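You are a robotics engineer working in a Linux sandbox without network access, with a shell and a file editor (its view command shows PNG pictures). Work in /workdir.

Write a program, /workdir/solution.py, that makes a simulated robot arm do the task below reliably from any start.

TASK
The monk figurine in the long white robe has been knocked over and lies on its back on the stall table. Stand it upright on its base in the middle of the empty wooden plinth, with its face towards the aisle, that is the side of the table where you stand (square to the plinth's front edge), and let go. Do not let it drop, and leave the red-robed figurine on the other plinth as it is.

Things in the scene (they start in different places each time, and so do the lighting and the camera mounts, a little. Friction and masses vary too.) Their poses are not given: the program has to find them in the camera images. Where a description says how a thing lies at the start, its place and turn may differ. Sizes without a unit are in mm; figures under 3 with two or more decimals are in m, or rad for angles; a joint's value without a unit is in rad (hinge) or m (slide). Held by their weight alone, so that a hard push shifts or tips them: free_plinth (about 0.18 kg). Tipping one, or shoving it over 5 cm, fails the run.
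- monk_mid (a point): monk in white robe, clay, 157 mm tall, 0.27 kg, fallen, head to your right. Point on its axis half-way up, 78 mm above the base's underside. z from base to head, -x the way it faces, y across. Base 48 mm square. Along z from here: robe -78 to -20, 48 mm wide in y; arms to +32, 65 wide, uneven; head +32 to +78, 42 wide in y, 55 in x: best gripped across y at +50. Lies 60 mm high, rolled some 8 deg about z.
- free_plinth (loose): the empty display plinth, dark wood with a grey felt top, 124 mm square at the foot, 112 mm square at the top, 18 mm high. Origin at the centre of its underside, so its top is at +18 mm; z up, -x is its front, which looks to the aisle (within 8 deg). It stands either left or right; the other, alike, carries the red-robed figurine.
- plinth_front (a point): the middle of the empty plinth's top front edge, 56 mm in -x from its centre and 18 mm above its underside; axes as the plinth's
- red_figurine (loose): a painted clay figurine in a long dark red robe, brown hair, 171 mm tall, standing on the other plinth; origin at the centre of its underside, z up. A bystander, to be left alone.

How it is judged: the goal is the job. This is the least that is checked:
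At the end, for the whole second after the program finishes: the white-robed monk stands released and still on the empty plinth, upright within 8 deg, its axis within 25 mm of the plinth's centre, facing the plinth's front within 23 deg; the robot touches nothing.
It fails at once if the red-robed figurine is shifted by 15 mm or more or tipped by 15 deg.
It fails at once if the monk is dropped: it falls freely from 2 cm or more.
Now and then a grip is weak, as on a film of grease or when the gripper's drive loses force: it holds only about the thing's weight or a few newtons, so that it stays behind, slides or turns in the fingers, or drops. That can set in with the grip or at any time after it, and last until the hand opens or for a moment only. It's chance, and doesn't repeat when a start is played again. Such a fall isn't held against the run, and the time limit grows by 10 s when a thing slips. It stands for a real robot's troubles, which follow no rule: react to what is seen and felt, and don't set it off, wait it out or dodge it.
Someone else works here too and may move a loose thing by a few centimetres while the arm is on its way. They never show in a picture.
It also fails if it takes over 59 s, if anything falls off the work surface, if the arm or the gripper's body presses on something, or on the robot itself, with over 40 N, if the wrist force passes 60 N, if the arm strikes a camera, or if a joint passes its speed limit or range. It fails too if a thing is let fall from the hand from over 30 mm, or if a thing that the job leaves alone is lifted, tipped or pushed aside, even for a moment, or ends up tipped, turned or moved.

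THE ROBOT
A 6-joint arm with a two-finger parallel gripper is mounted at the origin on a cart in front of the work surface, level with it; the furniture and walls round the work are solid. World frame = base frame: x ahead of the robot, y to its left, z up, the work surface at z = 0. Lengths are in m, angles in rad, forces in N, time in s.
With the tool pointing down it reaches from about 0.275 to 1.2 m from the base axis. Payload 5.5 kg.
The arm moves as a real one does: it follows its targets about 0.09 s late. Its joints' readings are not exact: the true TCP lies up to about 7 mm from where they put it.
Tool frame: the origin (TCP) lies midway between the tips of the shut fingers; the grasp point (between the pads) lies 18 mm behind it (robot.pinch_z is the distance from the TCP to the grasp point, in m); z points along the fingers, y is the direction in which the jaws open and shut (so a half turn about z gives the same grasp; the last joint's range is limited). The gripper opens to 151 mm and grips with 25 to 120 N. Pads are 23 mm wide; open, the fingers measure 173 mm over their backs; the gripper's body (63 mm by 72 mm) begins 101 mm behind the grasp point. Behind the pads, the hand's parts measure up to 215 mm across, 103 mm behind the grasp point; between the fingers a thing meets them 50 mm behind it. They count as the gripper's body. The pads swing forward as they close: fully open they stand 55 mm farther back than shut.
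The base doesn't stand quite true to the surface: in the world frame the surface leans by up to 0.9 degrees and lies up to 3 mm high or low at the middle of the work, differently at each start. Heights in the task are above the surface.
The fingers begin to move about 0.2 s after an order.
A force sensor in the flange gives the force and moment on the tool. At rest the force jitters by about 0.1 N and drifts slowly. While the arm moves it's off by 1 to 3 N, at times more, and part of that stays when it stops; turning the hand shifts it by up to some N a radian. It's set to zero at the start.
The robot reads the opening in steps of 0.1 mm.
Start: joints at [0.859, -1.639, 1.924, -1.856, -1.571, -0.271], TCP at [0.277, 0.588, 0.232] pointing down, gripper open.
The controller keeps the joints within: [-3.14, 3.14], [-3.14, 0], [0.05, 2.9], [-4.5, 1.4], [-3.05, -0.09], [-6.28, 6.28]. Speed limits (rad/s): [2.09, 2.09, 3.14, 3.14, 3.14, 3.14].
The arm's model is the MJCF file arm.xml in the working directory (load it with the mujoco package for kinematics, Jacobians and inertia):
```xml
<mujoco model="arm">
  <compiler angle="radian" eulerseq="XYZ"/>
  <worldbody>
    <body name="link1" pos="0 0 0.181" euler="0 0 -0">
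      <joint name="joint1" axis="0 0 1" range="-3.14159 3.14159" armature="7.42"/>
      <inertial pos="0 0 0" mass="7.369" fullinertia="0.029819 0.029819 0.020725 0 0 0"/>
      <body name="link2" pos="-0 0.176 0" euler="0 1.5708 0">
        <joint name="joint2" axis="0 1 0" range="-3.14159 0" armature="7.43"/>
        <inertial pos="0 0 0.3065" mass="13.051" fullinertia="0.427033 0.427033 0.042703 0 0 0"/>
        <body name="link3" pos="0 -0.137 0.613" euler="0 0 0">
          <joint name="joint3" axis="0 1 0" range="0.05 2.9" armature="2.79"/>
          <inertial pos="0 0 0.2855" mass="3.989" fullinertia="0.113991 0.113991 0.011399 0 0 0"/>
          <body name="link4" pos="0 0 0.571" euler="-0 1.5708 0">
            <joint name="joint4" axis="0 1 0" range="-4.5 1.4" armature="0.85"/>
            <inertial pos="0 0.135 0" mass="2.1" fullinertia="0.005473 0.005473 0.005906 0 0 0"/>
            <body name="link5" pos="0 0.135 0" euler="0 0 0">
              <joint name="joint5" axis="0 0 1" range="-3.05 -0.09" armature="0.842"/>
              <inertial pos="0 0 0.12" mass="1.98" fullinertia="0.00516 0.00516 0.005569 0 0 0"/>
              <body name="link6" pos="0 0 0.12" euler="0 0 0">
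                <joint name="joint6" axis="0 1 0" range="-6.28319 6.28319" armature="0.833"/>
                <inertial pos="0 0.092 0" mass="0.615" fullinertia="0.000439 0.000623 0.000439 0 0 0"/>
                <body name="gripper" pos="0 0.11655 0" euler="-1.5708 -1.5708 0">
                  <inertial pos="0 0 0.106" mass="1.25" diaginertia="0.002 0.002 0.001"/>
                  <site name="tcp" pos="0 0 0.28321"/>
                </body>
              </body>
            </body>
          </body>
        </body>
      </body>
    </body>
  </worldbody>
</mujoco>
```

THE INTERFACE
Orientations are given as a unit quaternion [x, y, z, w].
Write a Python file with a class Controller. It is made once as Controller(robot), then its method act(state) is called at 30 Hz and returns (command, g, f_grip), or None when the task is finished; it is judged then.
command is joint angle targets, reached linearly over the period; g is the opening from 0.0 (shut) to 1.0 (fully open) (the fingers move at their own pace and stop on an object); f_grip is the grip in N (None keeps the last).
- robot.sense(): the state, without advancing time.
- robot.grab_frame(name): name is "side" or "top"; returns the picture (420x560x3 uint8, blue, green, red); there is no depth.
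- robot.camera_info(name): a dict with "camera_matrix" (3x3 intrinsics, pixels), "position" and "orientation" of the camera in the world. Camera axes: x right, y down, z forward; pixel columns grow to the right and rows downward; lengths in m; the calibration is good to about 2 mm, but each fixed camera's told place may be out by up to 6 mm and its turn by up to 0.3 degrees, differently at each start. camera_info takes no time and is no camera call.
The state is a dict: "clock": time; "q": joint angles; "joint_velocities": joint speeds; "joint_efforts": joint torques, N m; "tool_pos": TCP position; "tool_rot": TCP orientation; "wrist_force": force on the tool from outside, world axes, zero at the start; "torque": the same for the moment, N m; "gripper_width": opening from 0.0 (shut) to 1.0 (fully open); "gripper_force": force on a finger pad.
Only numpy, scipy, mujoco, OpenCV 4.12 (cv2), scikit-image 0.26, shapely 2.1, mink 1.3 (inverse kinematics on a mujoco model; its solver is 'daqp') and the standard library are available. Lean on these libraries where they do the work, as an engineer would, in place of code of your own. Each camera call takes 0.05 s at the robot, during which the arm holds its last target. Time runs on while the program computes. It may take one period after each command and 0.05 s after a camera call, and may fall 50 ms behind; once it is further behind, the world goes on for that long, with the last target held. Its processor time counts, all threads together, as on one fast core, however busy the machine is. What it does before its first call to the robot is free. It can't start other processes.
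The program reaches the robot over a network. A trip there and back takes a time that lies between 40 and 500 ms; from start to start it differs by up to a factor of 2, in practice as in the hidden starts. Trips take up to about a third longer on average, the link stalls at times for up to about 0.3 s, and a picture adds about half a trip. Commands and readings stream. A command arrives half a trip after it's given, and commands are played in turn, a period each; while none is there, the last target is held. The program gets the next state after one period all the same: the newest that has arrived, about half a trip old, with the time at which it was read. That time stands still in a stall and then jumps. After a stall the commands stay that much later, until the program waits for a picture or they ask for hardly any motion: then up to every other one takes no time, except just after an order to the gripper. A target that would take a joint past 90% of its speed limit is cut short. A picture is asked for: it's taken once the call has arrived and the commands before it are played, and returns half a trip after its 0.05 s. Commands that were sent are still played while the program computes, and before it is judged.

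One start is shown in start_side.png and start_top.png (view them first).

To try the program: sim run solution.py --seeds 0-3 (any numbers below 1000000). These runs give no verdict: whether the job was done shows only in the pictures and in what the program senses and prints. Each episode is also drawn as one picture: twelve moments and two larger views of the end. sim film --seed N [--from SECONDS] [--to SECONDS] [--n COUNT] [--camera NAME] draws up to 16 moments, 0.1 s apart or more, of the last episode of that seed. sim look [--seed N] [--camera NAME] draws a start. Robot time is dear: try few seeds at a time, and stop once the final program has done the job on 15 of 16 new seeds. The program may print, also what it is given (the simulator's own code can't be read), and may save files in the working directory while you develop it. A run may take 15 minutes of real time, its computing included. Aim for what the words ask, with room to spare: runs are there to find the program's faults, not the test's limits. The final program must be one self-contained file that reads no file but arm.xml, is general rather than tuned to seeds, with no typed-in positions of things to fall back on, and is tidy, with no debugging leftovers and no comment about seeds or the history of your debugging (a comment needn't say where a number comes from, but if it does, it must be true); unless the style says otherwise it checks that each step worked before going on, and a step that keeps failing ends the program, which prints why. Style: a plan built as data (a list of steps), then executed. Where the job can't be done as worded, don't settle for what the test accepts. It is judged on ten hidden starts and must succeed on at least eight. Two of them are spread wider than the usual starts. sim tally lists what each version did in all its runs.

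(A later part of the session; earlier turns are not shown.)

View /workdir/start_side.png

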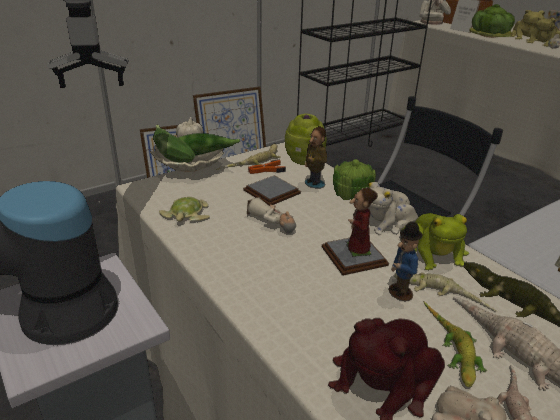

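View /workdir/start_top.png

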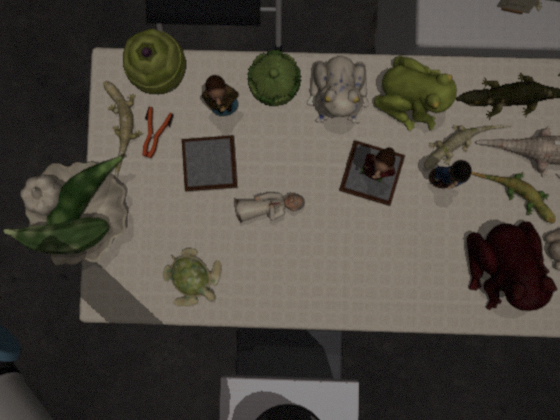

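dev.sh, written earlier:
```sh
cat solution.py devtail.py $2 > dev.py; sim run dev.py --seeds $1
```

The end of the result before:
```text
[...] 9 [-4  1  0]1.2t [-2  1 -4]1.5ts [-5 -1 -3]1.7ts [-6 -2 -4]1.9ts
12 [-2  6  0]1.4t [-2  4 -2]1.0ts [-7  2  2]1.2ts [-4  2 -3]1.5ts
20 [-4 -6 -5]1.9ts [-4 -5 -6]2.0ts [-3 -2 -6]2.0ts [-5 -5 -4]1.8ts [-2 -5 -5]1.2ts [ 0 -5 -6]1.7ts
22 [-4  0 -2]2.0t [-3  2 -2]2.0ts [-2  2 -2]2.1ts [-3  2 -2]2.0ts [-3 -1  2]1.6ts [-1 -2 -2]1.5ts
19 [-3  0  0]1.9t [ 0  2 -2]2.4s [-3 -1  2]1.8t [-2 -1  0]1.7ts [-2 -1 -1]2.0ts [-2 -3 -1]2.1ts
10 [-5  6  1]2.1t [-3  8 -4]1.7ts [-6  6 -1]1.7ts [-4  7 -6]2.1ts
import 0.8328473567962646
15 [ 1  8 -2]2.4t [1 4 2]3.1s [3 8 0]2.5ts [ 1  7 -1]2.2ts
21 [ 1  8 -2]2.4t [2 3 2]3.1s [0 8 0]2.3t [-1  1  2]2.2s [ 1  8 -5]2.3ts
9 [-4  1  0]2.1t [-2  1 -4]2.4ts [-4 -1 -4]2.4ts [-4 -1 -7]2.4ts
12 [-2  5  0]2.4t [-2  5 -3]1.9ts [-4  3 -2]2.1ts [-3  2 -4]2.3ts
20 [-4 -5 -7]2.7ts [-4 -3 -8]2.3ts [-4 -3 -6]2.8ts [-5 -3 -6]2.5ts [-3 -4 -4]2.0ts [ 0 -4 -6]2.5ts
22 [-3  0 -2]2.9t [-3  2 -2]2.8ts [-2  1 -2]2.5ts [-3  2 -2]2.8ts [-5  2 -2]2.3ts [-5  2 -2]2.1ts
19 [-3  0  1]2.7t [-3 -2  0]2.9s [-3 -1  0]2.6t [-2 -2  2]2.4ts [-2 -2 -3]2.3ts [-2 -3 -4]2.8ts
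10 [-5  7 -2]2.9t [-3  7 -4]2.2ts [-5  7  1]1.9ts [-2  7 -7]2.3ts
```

```bash
cd /workdir; sed -n '/^# -* the task/,$p' solution.py; awk 'length>120' solution.py; wc -l solution.py
```

```bash
cd /workdir; sh dev.sh 30-37 | cut -c1-190 | grep -v -e '\[grip\]' -e drawn
```

```text
# ---------------------------------------------------------------- the task

FIRM_GRIP, LIGHT_GRIP = 90.0, 25.0
FREE_SPEED, CARRY_SPEED, NEAR_SPEED, FEEL_SPEED = 0.55, 0.2, 0.07, 0.025
MAX_LEAD = 0.0018                              # of the target over the measured TCP while feeling for contact
MAX_FAILURES = 6
LAST_TOUCH_UP = 42.0                           # after this time a monk that stands on the plinth is left there

Step = namedtuple("Step", "action args", defaults=[()])

SURVEY = [Step("survey")]
PICK = [Step("reach"), Step("aim"), Step("approach"), Step("grip"), Step("lift")]
PUT = [Step("lower"), Step("release")]
ERECT = [Step("erect"), Step("check_hold")]
TO_PLINTH = [Step("carry"), Step("align"), *PUT, Step("retreat"), Step("check_result")]
TO_TABLE = [Step("carry"), *PUT, Step("retreat", (LOOKOUT,)), Step("locate")]
RECOVER = [Step("put_down"), Step("retreat", (LOOKOUT,)), Step("locate")]
GIVE_UP = [Step("put_down"), Step("retreat"), Step("give_up")]


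class Controller:
    def __init__(self, robot):
        self.robot = robot
        self.arm = Arm()
        self.state = robot.sense()
        self.home = np.array(self.state["q"])
        self.q = self.home.copy()
        self.opening, self.force = FULL_OPENING, FIRM_GRIP
        self.side_offset = np.zeros(3)         # makes the side camera agree with the top one
        self.other_skin = []                   # per camera, where other things look like a face
        self.hand_doubt = 0.006
        self.sure_score = None                 # a clear sighting's score in this light
        self.planner = self.red_plinth = None
        self.monk = self.grasp = None
        self.empty_torque = self.grip_height = None
        self.stopover = None                   # a place on the table to go to first, if any
        self.holding = self.at_monk = self.done = False
        self.script = self.run()

    def act(self, state):
        self.state = state
        if next(self.script, "finished") == "finished":
            return None
        return self.q, self.opening / FULL_OPENING, self.force

    def say(self, text):
        print(f"{self.state['clock']:5.1f} s  {text}")

    # ------------------------------------------------------------ plans and their execution

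    def run(self):
        plan, failures = list(SURVEY), 0
        while not self.done:
            step = Step("plan")
            try:
                plan = plan or self.make_plan()
                step = plan.pop(0)
                yield from getattr(self, step.action)(*step.args)
            except StepFailed as reason:
                failures += 1
                self.say(f"{step.action} failed: {reason}")
                if failures > MAX_FAILURES:
                    self.say("stopping: could not even withdraw")
                    return
                if failures == MAX_FAILURES:
                    plan = list(GIVE_UP)
                elif self.planner is None:
                    plan = list(SURVEY)
                else:
                    plan = [] if isinstance(reason, Replan) else list(RECOVER)

    def make_plan(self):
        self.grasp, self.stopover = self.planner.choose(self.q, self.monk)
        if self.stopover is not None:
            self.say("no room to take the monk straight to the plinth: moving it first")
        needs_erecting = is_upright(self.goal) and not is_upright(self.monk)
        return PICK + (ERECT if needs_erecting else []) + (TO_PLINTH if self.stopover is None else TO_TABLE)

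    # ------------------------------------------------------------ senses and motion

    @property
    def tool(self):
        return self.arm.tool(self.q)

    @property
    def held_monk(self):
        return self.tool @ self.grasp.tool.inverse()

    @property
    def goal(self):
        return standing_on(self.planner.plinth) if self.stopover is None else self.stopover

    @property
    def width(self):
        return self.state["gripper_width"] * FULL_OPENING

    def look(self, subject=None):
        """Both cameras' views.  Given the point of interest, pixels where the robot hides it are left out."""
        pictures = {name: self.robot.grab_frame(name) for name in ("top", "side")}
        self.state = self.robot.sense()
        views = [View(pictures[name], self.robot.camera_info(name), offset)
                 for name, offset in (("top", np.zeros(3)), ("side", self.side_offset))]
        for view, mask in zip(views, self.other_skin):
            view.rule_out_skin(mask)
        if subject is not None:
            self.calibrate_hand(views)
            for view in views:
                view.hide(self.arm.all_balls(self.state["q"], self.width), subject)
        return views

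    def calibrate_hand(self, views):
        """Correct the arm's bias from the views that have the finger pads in plain sight."""
        tool, *links = self.arm.balls(self.state["q"])
        tips = tool.apply(pad_balls(self.width)[:, :3])
        for view in views:
            view.hide(np.vstack(links), tool.p)
        clear = [view for view in views if view.hidden[view.pixels(tips)].mean() < 0.3
                 and angle_between(tool.p - view.pose.p, tool.R[:, 2]) > 27 * DEG]
        fit = clear and fit_pads(clear, tool, self.width, self.hand_doubt)
        if fit and fit.convincing(PADS_SCORE):
            shift = fit.pose.p - tool.p
            if len(clear) == 1:
                ray = unit(tool.p - clear[0].pose.p)
                shift -= ray * (shift @ ray)
            else:
                self.hand_doubt = 0.003
            self.arm.bias = self.arm.bias + shift

    def track_plinth(self, views):
        fit = best_of(fit_plinths(views, spots_near(self.planner.plinth.p, 0.08), 2))
        if fit.convincing(PLINTH_SCORE) and np.linalg.norm(fit.pose.p - self.red_plinth.p) > 0.1:
            self.planner.plinth = fit.pose
        return fit.convincing(PLINTH_SCORE)

    def free_spots(self, centre=None, radius=np.inf):
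        spots = spots_near(centre, radius)
        return spots[np.linalg.norm(spots - self.red_plinth.p[:2], axis=1) > 0.06]

    def pause(self, seconds):
        for _ in range(round(seconds / PERIOD)):
            yield

    def settle(self):
        """Wait until the arm is seen to have arrived."""
        for _ in range(45):
            yield
            if np.abs(self.state["joint_velocities"]).max() < 0.012 and np.abs(self.state["q"] - self.q).max() < 0.004:
                return

    def move(self, path, speed, trouble=None):
        """Follow a joint path.  Brake and fail if the monk is lost or `trouble` returns a reason."""
        if path is None:
            raise StepFailed("no clear path")
        targets = self.arm.timed(path, speed, 0.36 if self.holding else 0.6)
        for i, self.q in enumerate(targets):
            yield
            reason = self.lost() or (trouble and trouble())
            if reason:
                for ahead in np.cumsum(np.linspace(0.8, 0.2, 4)):
                    self.q = np.array([np.interp(i + ahead, range(len(targets)), joint) for joint in targets.T])
                    yield
                raise StepFailed(reason)

    def lost(self):
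        if self.holding and self.width < 0.015:
            self.monk = self.arm.tool(self.state["q"]) @ self.grasp.tool.inverse()
            self.holding = False
            return "the monk has left the fingers"
        return None

    def check_grip(self):
        if reason := self.lost():
            raise StepFailed(reason)

    def feel_along(self, direction, free, distance, rest, threshold):
        """Move on until the force is `threshold` above `rest`, and stay there; returns whether it was.
        Past the length `free` the target stays just ahead of the arm, which bounds the force."""
        start, travelled = self.tool, 0.0
        for _ in range(300):
            reached = (self.arm.tool(self.state["q"]).p - start.p) @ direction
            if (rest - self.state["wrist_force"]) @ direction > threshold:
                travelled = reached + 0.0003
                self.aim_at(start.moved(travelled * direction))
                yield from self.pause(0.35)
                if (rest - (yield from self.mean("wrist_force", 3))) @ direction > 0.7 * threshold:
                    return True
            elif reached > distance - 0.0007:
                return False
            self.check_grip()
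            limit = min(max(free, reached + MAX_LEAD), distance)
            travelled = max(travelled, min(travelled + FEEL_SPEED * PERIOD, limit))
            self.aim_at(start.moved(travelled * direction))
            yield
        raise StepFailed("the arm does not follow")

    def mean(self, key, count):
        readings = []
        for _ in range(count):
            yield
            readings.append(self.state[key])
        return np.mean(readings, 0)

    def aim_at(self, tool):
        q = self.arm.solve(tool, self.q)
        if q is None:
            raise StepFailed("out of reach")
        self.q = q

    def wait_for_fingers(self, arrived):
        for _ in range(60):
            yield
            if arrived():
                return
        raise StepFailed(f"the fingers stay at {self.width / MM:.0f} mm")

    # ------------------------------------------------------------ steps

    def survey(self):
        """Find the plinths, the monk and the other things, with the arm out of the way."""
        yield
        top, side = views = self.look()
        plinth, red_plinth = (fit.pose for fit in find_plinths(top))
        from_side = refine(PLINTH, [side], plinth, [8 * MM * X, 8 * MM * Y], [])
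        if from_side.convincing(PLINTH_SCORE):
            self.side_offset = self.side_offset + plinth.p - from_side.pose.p
            side.pose = side.pose.moved(plinth.p - from_side.pose.p)
        self.red_plinth = red_plinth
        on_its_back = [resting(lying(heading * DEG, -8 * DEG), (0, 0)) for heading in range(-174, 0, 12)]
        fit = find_monk(views, on_its_back, self.free_spots(), 3)
        if not fit.convincing(MONK_SCORE):
            raise StepFailed("cannot see the monk")
        self.monk, self.sure_score = fit.pose, min(0.85 * fit.score, 1.15)
        self.other_skin = [view.skin_apart_from(self.monk) for view in views]
        self.planner = Planner(self.arm, carve_clutter(views, self.monk, [plinth, red_plinth]), red_plinth, plinth)

    def reach(self):
        self.opening = self.grasp.opening
        standoff = backed_off(self.monk @ self.grasp.tool, STANDOFF)
        yield from self.move(self.planner.travel(self.q, standoff, self.opening, self.monk), FREE_SPEED)
        yield from self.settle()

    def aim(self):
        """Look at the monk and the fingers together, and follow the monk if it has been moved."""
        views = self.look(self.monk.p)
        self.track_plinth(views)
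        fit = track_monk(views, self.monk, self.free_spots(self.monk.p, 0.09))
        if not fit.convincing(MONK_SCORE):
            raise StepFailed("the monk is not where it was")
        shift = np.linalg.norm(fit.pose.apply(MONK_HEAD) - self.monk.apply(MONK_HEAD))
        self.monk = fit.pose
        if shift > 0.010:
            raise Replan(f"the monk has moved by {shift / MM:.0f} mm")
        self.grasp = make_grasp(self.monk, self.grasp.site, self.grasp.lean, self.tool, self.grasp.opening - self.grasp.width)
        yield

    def approach(self):
        """Slide the open fingers round the head, feeling for the table over the last bit."""
        tool, last_bit = self.monk @ self.grasp.tool, 0.008
        rest = yield from self.mean("wrist_force", 2)
        poses = [self.tool] + [backed_off(tool, back) for back in np.linspace(STANDOFF - 0.015, last_bit, 4)]
        self.at_monk = True
        yield from self.move(self.planner.follow(self.q, poses), NEAR_SPEED,
                             lambda: np.linalg.norm(self.state["wrist_force"] - rest) > 8 and "the fingers hit something")
        if (yield from self.feel_along(tool.R[:, 2], 0.004, last_bit, rest, 4.0)):
            yield from self.move(self.planner.line(self.q, backed_off(self.tool, 0.009)), NEAR_SPEED)
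            yield from self.settle()

    def grip(self):
        self.opening, self.force = 0.0, FIRM_GRIP
        self.empty_torque = yield from self.mean("torque", 3)
        widths = {}

        def stopped():
            widths[self.state["clock"]] = self.width
            recent = list(widths.values())[-4:]
            return len(recent) == 4 and np.ptp(recent) < 0.5 * MM and self.width < self.grasp.opening - 0.004

        yield from self.wait_for_fingers(stopped)
        if not -0.016 < self.width - self.grasp.width < 0.008:
            raise StepFailed(f"the fingers closed to {self.width / MM:.0f} mm, which is not the head")
        self.check_force()
        self.grasp = self.grasp._replace(tool=self.monk.inverse() @ self.tool)
        self.grip_height = self.arm.tool(self.q).p[2] - self.arm.bias[2]
        self.holding = True

    def check_force(self):
        if self.state["gripper_force"] < 0.3 * FIRM_GRIP:
            raise StepFailed(f"the grip is only {self.state['gripper_force']:.0f} N")

    def lift(self):
        """Lift the monk a little.  A lying one that droops in the fingers shows in the wrist's moment."""
        yield from self.move(self.planner.line(self.q, self.tool.moved(lift_height(self.monk) * UP)), 2 * NEAR_SPEED)
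        yield from self.settle()
        felt = (yield from self.mean("torque", 3)) - self.empty_torque
        self.check_grip()
        self.check_force()
        flange = backed_off(self.tool, TOOL_LENGTH).p
        expected = np.cross(self.held_monk.apply(MONK_CENTRE) - flange, -MONK_WEIGHT * UP)
        if not is_upright(self.monk) and np.linalg.norm(expected) > 0.3 and felt @ expected < 0.8 * expected @ expected:
            raise StepFailed("the monk's weight did not come up with the hand")

    def measure_hold(self):
        """See how the monk sits in the fingers, and return the views."""
        yield from self.settle()
        views = self.look(self.held_monk.p)
        self.check_grip()
        tool = self.arm.tool(self.state["q"])
        fit = fit_held_monk(views, tool @ self.grasp.tool.inverse(), tool.R[:, 1])
        if not fit.convincing(MONK_SCORE):
            raise StepFailed("cannot see the monk in the fingers")
        self.monk = fit.pose
        self.grasp = self.grasp._replace(tool=fit.pose.inverse() @ tool)
        return views

    def check_hold(self):
        self.track_plinth((yield from self.measure_hold()))
        self.check_force()
        pinch = backed_off(self.grasp.tool, PINCH_DEPTH).p
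        if pinch[2] - MONK_HEAD[2] > 0.015:
            raise StepFailed("the monk is sliding out of the fingers")

    def erect(self):
        paths = self.planner.deliver(self.q, self.grasp, self.goal)
        yield from self.move(paths and paths[0], CARRY_SPEED)

    def carry(self):
        yield from self.move(self.planner.carry(self.q, self.grasp, self.goal.moved(HOVER * UP)), CARRY_SPEED)

    def align(self):
        """Look at the held monk and the plinth together, and bring the one square over the other."""
        for _ in range(3):
            views = yield from self.measure_hold()
            if not self.track_plinth(views):
                raise StepFailed("cannot see the plinth")
            hover = self.goal.moved(HOVER * UP)
            near = (np.linalg.norm(hover.p - self.monk.p) < 0.012 and angle_between(self.monk.R[:, 2], UP) < 5 * DEG)
            yield from self.move(self.planner.line(self.q, hover @ self.grasp.tool), 2 * NEAR_SPEED)
            if near:
                return
        raise StepFailed("the monk keeps shifting in the fingers")

    def lower(self):
        """Go down until the monk is felt to rest on something."""
        gap = lowest(self.held_monk) - self.floor_under(self.held_monk)
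        yield from self.settle()
        rest = yield from self.mean("wrist_force", 3)
        if not (yield from self.feel_along(-UP, gap - 0.005, max(gap, 0) + 0.014, rest, 1.8)):
            raise StepFailed("felt nothing under the monk")

    def floor_under(self, monk):
        points = monk.apply(MONK.points)
        points = points[points[:, 2] < points[:, 2].min() + PLINTH_HEIGHT]
        over = [np.abs(plinth.inverse().apply(points)[:, :2]).max(1).min() < PLINTH_HALF
                for plinth in (self.planner.plinth, self.red_plinth)]
        return PLINTH_HEIGHT if any(over) else 0.0

    def release(self):
        if self.holding:
            self.monk = self.held_monk
        self.holding = False
        self.opening = self.grasp.opening + 0.006
        yield from self.wait_for_fingers(lambda: self.width > self.opening - 0.003)

    def put_down(self):
        """After a failure: set a held monk down where it is, upright or lying, and open the fingers."""
        self.lost()
        if self.holding and is_upright(self.held_monk):
            monk = self.held_monk
            upright = turn(unit(np.cross(monk.R[:, 2], UP)), angle_between(monk.R[:, 2], UP)) @ monk.R
            monk = Pose(upright, monk.apply(MONK_HEAD) - upright @ MONK_HEAD)
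            yield from self.move(self.planner.line(self.q, monk @ self.grasp.tool), 2 * NEAR_SPEED)
            yield from self.lower()
        elif self.holding:
            self.force = LIGHT_GRIP                # lets a drooping monk turn level as its head comes down
            yield from self.settle()
            gap = self.tool.p[2] - self.arm.bias[2] - self.grip_height
            rest = yield from self.mean("wrist_force", 3)
            yield from self.feel_along(-UP, gap - 0.005, gap, rest, 10.0)
        if self.at_monk:
            yield from self.release()

    def retreat(self, rise=0.0):
        if self.at_monk:
            tool = self.tool
            ways = [blend(tool, back) + (blend(back, back.moved(rise * UP))[1:] if rise else [])
                    for back in (backed_off(tool, RETREAT), tool.moved(RETREAT * UP))]
            path = self.planner.first_clear(self.q, ways, self.opening)
            yield from self.move(self.planner.first_clear(self.q, ways) if path is None else path, CARRY_SPEED)
        self.at_monk = False

    def locate(self):
        """Find the monk however it has come to rest; if the arm hides it, take the arm away."""
        yield from self.settle()
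        views = self.look(self.monk.p)
        fit = find_monk_anyhow(views, self.free_spots(self.monk.p, 0.2), self.monk)
        as_expected = np.linalg.norm(fit.pose.p - self.monk.p) < 0.02 and fit.pose.R[:, 2] @ self.monk.R[:, 2] > 0.9
        least_seen = 0.4 if as_expected else 0.8 if is_upright(fit.pose) else 0.6
        if not fit.convincing(self.sure_score) or fit.seen < least_seen:
            yield from self.move(self.planner.travel(self.q, self.arm.tool(self.home), self.opening), FREE_SPEED)
            yield from self.settle()
            views = self.look()
            fit = find_monk_anyhow(views, self.free_spots(), self.monk)
            if not fit.convincing(MONK_SCORE):
                raise StepFailed("cannot see the monk")
        self.track_plinth(views)
        self.monk = fit.pose
        self.done = self.is_in_place()

    def give_up(self):
        self.say("giving up: too many steps have failed")
        self.done = True
        yield

    def is_in_place(self):
        error = self.goal_error()
        return error[0] < 0.010 and error[1] < 12 * DEG and error[2] < 6 * DEG

    def goal_error(self):
        goal = standing_on(self.planner.plinth)
        return (np.linalg.norm((self.monk.p - goal.p)[:2]), angle_between(self.monk.R[:, 0], goal.R[:, 0]),
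                angle_between(self.monk.R[:, 2], UP))

    def check_result(self):
        yield from self.settle()
        views = self.look(self.monk.p)
        self.track_plinth(views)
        fit = refine_monk(views, Pose(self.goal.R, self.monk.p), 1.5 * DEG)
        if not fit.convincing(self.sure_score):
            raise StepFailed("the monk is not standing where it was put")
        self.monk = fit.pose
        offset, yaw, tilt = self.goal_error()
        self.say(f"the monk stands {offset / MM:.0f} mm from the middle, turned {yaw / DEG:.0f} deg, leaning {tilt / DEG:.0f} deg")
        self.done = self.is_in_place() or self.state["clock"] > LAST_TOUCH_UP
        rotations = [lying(side * 90 * DEG, roll) for side in (-1, 1)] + [turn(UP, yaw * DEG) for yaw in range(0, 360, 60)]
        self.grasp = make_grasp(self.monk, self.grasp.site, self.grasp.lean, self.tool, self.grasp.opening - self.grasp.width)
                             lambda: np.linalg.norm(self.state["wrist_force"] - rest) > 8 and "the fingers hit something")
        self.say(f"the monk stands {offset / MM:.0f} mm from the middle, turned {yaw / DEG:.0f} deg, leaning {tilt / DEG:.0f} deg")
1234 solution.py
```

```text
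seed 30: ran (21.29 s, 1.72 s of it while the program computed)
  peaks (forces smoothed over 0.04 s; joint_speed as a share of its limit): {'wrist_N': 11.11, 'joint_speed': 0.6}
  printed:
      0.5 s  [survey] w=151.0 f=0 ly[423 -57  27][-112  -11    2] s=1.36/1.00 pl=up[623 140   0][2 0 0]
      4.9 s  [aim] w=65.5 f=0 pads[-7.4 -0.2 -1.9]2.71/1v ly[423 -58  27][-111  -11    2] s=1.27/0.64 lean=50
      8.9 s  [lift] w=34.1 f=93 tq=0.94/0.68 lean=50
     11.7 s  [check_hold] w=34.1 f=93 pads[ 0.9 -1.5 -2.1]2.26/2v up[425 -60 109][-60   1   0] s=1.66/0.62 lean=50
     15.3 s  [align] w=34.1 f=93 pads[-4.7 -0.4 -0.1]2.30/2v up[619 140 113][6 0 0] s=1.40/0.60 lean=50 pl=up[622 140   0][2 0 0]
     17.4 s  [lower] w=34.1 f=93  lean=50 base=18
     19.7 s  the monk stands 1 mm from the middle, turned 1 deg, leaning 1 deg
     19.7 s  [check_result] w=71.6 f=0 pads[ 1.6 -1.2 -0.9]2.52/2v up[622 139  95][ 3 -1  0] s=1.33/1.00 lean=50 pl=up[623 140   0][2 0 0]
    log 23
seed 31: ran (26.17 s, 1.9 s of it while the program computed)
  peaks (forces smoothed over 0.04 s; joint_speed as a share of its limit): {'wrist_N': 8.99, 'joint_speed': 0.6}; upsets: ['white_monk was moved 18 mm at 2.9 s']
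  printed:
      0.7 s  [survey] w=151.0 f=0 ly[512 110  27][-91  -7   2] s=1.50/1.00 pl=up[ 584 -115    0][-1  0  0]
      4.6 s  [aim] w=65.0 f=0 pads[ 2.3  3.  -0. ]2.62/1v ly[513 125  27][-91  -7   2] s=1.45/0.85 lean=50
      4.6 s  aim failed: the monk has moved by 16 mm
      6.7 s  [aim] w=65.0 f=0 pads[-0.1  0.2 -1.9]2.72/1v ly[513 127  27][-91  -7   2] s=1.45/0.83 lean=50
     11.4 s  [lift] w=34.7 f=92 tq=0.91/0.69 lean=50
     14.5 s  [check_hold] w=34.7 f=92 pads[ 0.6 -0.   0.1]2.14/2v up[514 128 110][-55   1   0] s=1.91/0.69 lean=50
     19.0 s  [align] w=34.7 f=92 pads[-0.7  1.6 -3.1]2.50/2v up[ 587 -112  112][ 1 -2 -2] s=1.71/0.69 lean=51 pl=up[ 584 -116    0][0 0 0]
     21.8 s  [lower] w=34.7 f=93  lean=51 base=16
     24.5 s  the monk stands 7 mm from the middle, turned 4 deg, leaning 2 deg
     24.5 s  [check_result] w=71.0 f=0 pads[ 0.7  0.3 -0.9]2.76/2v up[ 581 -121   92][ 3 -1 -2] s=1.59/1.00 lean=51 pl=up[ 584 -115    0][0 0 0]
    log 25
seed 32: stopped at 3.45 s: the arm or the gripper's body pressed on something with over 40 N (3.45 s, 0.68 s of it while the program computed)
  peaks (forces smoothed over 0.04 s; joint_speed as a share of its limit): {'wrist_N': 54.34, 'joint_speed': 0.6}
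  printed:
      0.5 s  [survey] w=151.0 f=0 ly[ 419 -109   26][-129  -10    1] s=1.43/1.00 pl=up[ 624 -158    0][-2  0  0]
seed 33: ran (24.74 s, 2.04 s of it while the program computed)
  peaks (forces smoothed over 0.04 s; joint_speed as a share of its limit): {'wrist_N': 10.84, 'joint_speed': 0.6}; upsets: ['white_monk was moved 18 mm at 3.2 s']
  printed:
      0.5 s  [survey] w=151.0 f=0 ly[432 -83  28][-105  -11    2] s=1.35/1.00 pl=up[ 557 -154    0][-4  0  0]
      4.7 s  [aim] w=65.5 f=0 pads[-2.1  3.7  3.9]2.74/1v ly[450 -82  28][-105  -11    2] s=1.33/0.68 lean=50
      4.7 s  aim failed: the monk has moved by 18 mm
      6.6 s  [aim] w=65.5 f=0 pads[-0.2  0.   1.5]2.72/1v ly[451 -81  28][-105  -11    2] s=1.32/0.68 lean=50
     10.6 s  [lift] w=34.5 f=92 tq=0.75/0.68 lean=50
     13.2 s  [check_hold] w=34.5 f=92 pads[ 0.3 -0.4 -3. ]2.21/2v up[451 -83 110][-61   1   1] s=1.75/0.64 lean=50
     17.1 s  [align] w=34.5 f=92 pads[-1.   0.6 -0.3]2.32/2v up[ 556 -151  104][-8  1 -1] s=1.57/0.73 lean=49 pl=up[ 556 -154    0][-4  0  0]
     20.8 s  [lower] w=34.5 f=93  lean=49 base=8
     23.1 s  the monk stands 3 mm from the middle, turned 8 deg, leaning 1 deg
     23.1 s  [check_result] w=71.6 f=0 pads[ 1.9  0.3 -2.6]2.68/2v up[ 560 -156   91][ 4  0 -1] s=1.56/0.97 lean=49 pl=up[ 556 -154    0][-4  0  0]
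    log 24
seed 34: ran (22.82 s, 1.72 s of it while the program computed)
  peaks (forces smoothed over 0.04 s; joint_speed as a share of its limit): {'wrist_N': 10.63, 'joint_speed': 0.59}
  printed:
      0.6 s  [survey] w=151.0 f=0 ly[444  70  27][-95 -11   2] s=1.41/1.00 pl=up[640 105   0][3 0 0]
      4.8 s  [aim] w=65.5 f=0 pads[-6.5 -4.1  1.6]2.45/1v ly[445  70  27][-94 -11   2] s=1.43/0.71 lean=50
      9.1 s  [lift] w=32.1 f=98 tq=0.86/0.69 lean=50
     12.1 s  [check_hold] w=32.1 f=98 pads[ 2.  -1.4  1.6]2.02/2v up[449  67 114][-61   0  -1] s=1.71/0.74 lean=50
     16.0 s  [align] w=32.1 f=98 pads[-4.1  1.3 -5.1]2.20/2v up[638 108 110][-6  2  0] s=1.82/0.64 lean=48 pl=up[639 105   0][3 0 0]
     18.6 s  [lower] w=32.1 f=98  lean=48 base=18
     21.2 s  the monk stands 1 mm from the middle, turned 1 deg, leaning 1 deg
     21.2 s  [check_result] w=71.6 f=0 pads[ 3.   3.2 -0.4]2.42/2v up[641 106  95][ 2  0 -1] s=1.51/0.99 lean=48 pl=up[640 105   0][3 0 0]
    log 26
seed 35: ran (25.23 s, 1.93 s of it while the program computed)
  peaks (forces smoothed over 0.04 s; joint_speed as a share of its limit): {'wrist_N': 13.81, 'joint_speed': 0.6}; upsets: ['white_monk was moved 22 mm at 2.9 s']
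  printed:
      0.6 s  [survey] w=151.0 f=0 ly[487 -26  27][-109   -5    1] s=1.44/1.00 pl=up[ 581 -174    0][8 0 0]
      4.9 s  [aim] w=64.8 f=0 pads[-4.3  2.7 -0.2]2.20/1v ly[488 -48  27][-107   -5    1] s=1.45/0.69 lean=50
      4.9 s  aim failed: the monk has moved by 23 mm
      6.9 s  [aim] w=64.8 f=0 pads[-0.   0.   2.1]2.25/1v ly[491 -48  27][-109   -5    1] s=1.46/0.65 lean=50
     11.2 s  [lift] w=34.6 f=92 tq=0.81/0.69 lean=50
     14.1 s  [check_hold] w=34.6 f=92 pads[ 1.3 -1.6 -1.4]1.98/2v up[490 -51 112][-53   1   1] s=1.82/0.66 lean=50
     18.4 s  [align] w=34.6 f=92 pads[ 0.1  1.8 -0.4]2.08/2v up[ 581 -170  112][ 3 -1  0] s=1.73/0.67 lean=50 pl=up[ 580 -175    0][7 0 0]
     21.1 s  [lower] w=34.6 f=93  lean=50 base=16
     23.6 s  the monk stands 0 mm from the middle, turned 1 deg, leaning 1 deg
     23.6 s  [check_result] w=70.9 f=0 pads[ 0.1  0.1 -1.1]2.65/1v up[ 581 -174   93][ 7  0 -1] s=1.45/0.99 lean=50 pl=up[ 580 -174    0][7 0 0]
    log 27
seed 36: ran (21.0 s, 1.73 s of it while the program computed)
  peaks (forces smoothed over 0.04 s; joint_speed as a share of its limit): {'wrist_N': 7.89, 'joint_speed': 0.6}
  printed:
      0.5 s  [survey] w=151.0 f=0 ly[496 -82  27][-117  -12    1] s=1.49/1.00 pl=up[630  64   0][-1  0  0]
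      4.9 s  [aim] w=65.6 f=0 pads[-7.7 -0.   2. ]2.38/1v ly[497 -82  27][-117  -12    1] s=1.50/0.57 lean=50
      9.1 s  [lift] w=35.0 f=92 tq=0.97/0.69 lean=50
     11.7 s  [check_hold] w=34.8 f=92 pads[ 0.5  0.5 -5.6]2.29/2v up[496 -78 110][-66   0  -2] s=1.84/0.59 lean=49
     15.1 s  [align] w=34.8 f=92 pads[-0.9 -0.7 -1.3]2.05/2v up[628  66 113][ 3  0 -1] s=1.78/0.61 lean=49 pl=up[629  64   0][-1  0  0]
     17.2 s  [lower] w=34.8 f=93  lean=49 base=18
     19.4 s  the monk stands 3 mm from the middle, turned 1 deg, leaning 1 deg
     19.4 s  [check_result] w=71.7 f=0 pads[ 0.3 -0.3 -2. ]2.52/2v up[632  65  96][0 1 1] s=1.54/0.99 lean=49 pl=up[630  64   0][-1  0  0]
    log 28
seed 37: ran (23.43 s, 1.56 s of it while the program computed)
  peaks (forces smoothed over 0.04 s; joint_speed as a share of its limit): {'wrist_N': 13.39, 'joint_speed': 0.59}
  printed:
      0.7 s  [survey] w=151.0 f=0 ly[453  84  24][-93 -11   2] s=1.44/1.00 pl=up[ 627 -113    0][4 0 0]
      4.9 s  [aim] w=65.5 f=0 pads[ 1.9  3.4 -2.1]2.60/1v ly[454  83  24][-92 -11   2] s=1.47/0.80 lean=50
      9.2 s  [lift] w=34.7 f=92 tq=0.97/0.68 lean=50
     12.3 s  [check_hold] w=34.7 f=92 pads[ 0.5 -1.6 -3.1]2.41/2v up[454  84 111][-55   0  -1] s=1.91/0.67 lean=50
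     16.6 s  [align] w=34.7 f=92 pads[-0.7  3.2  0.5]2.31/2v up[ 628 -109  111][ 6  0 -1] s=1.83/0.67 lean=50 pl=up[ 627 -113    0][4 0 0]
     19.1 s  [lower] w=34.7 f=93  lean=50 base=18
     21.8 s  the monk stands 2 mm from the middle, turned 6 deg, leaning 1 deg
     21.8 s  [check_result] w=71.6 f=0 pads[ 0.2 -0.3 -2.2]2.53/2v up[ 626 -114   94][10  1  0] s=1.67/0.99 lean=50 pl=up[ 628 -113    0][4 0 0]
    log 29
8 run
```

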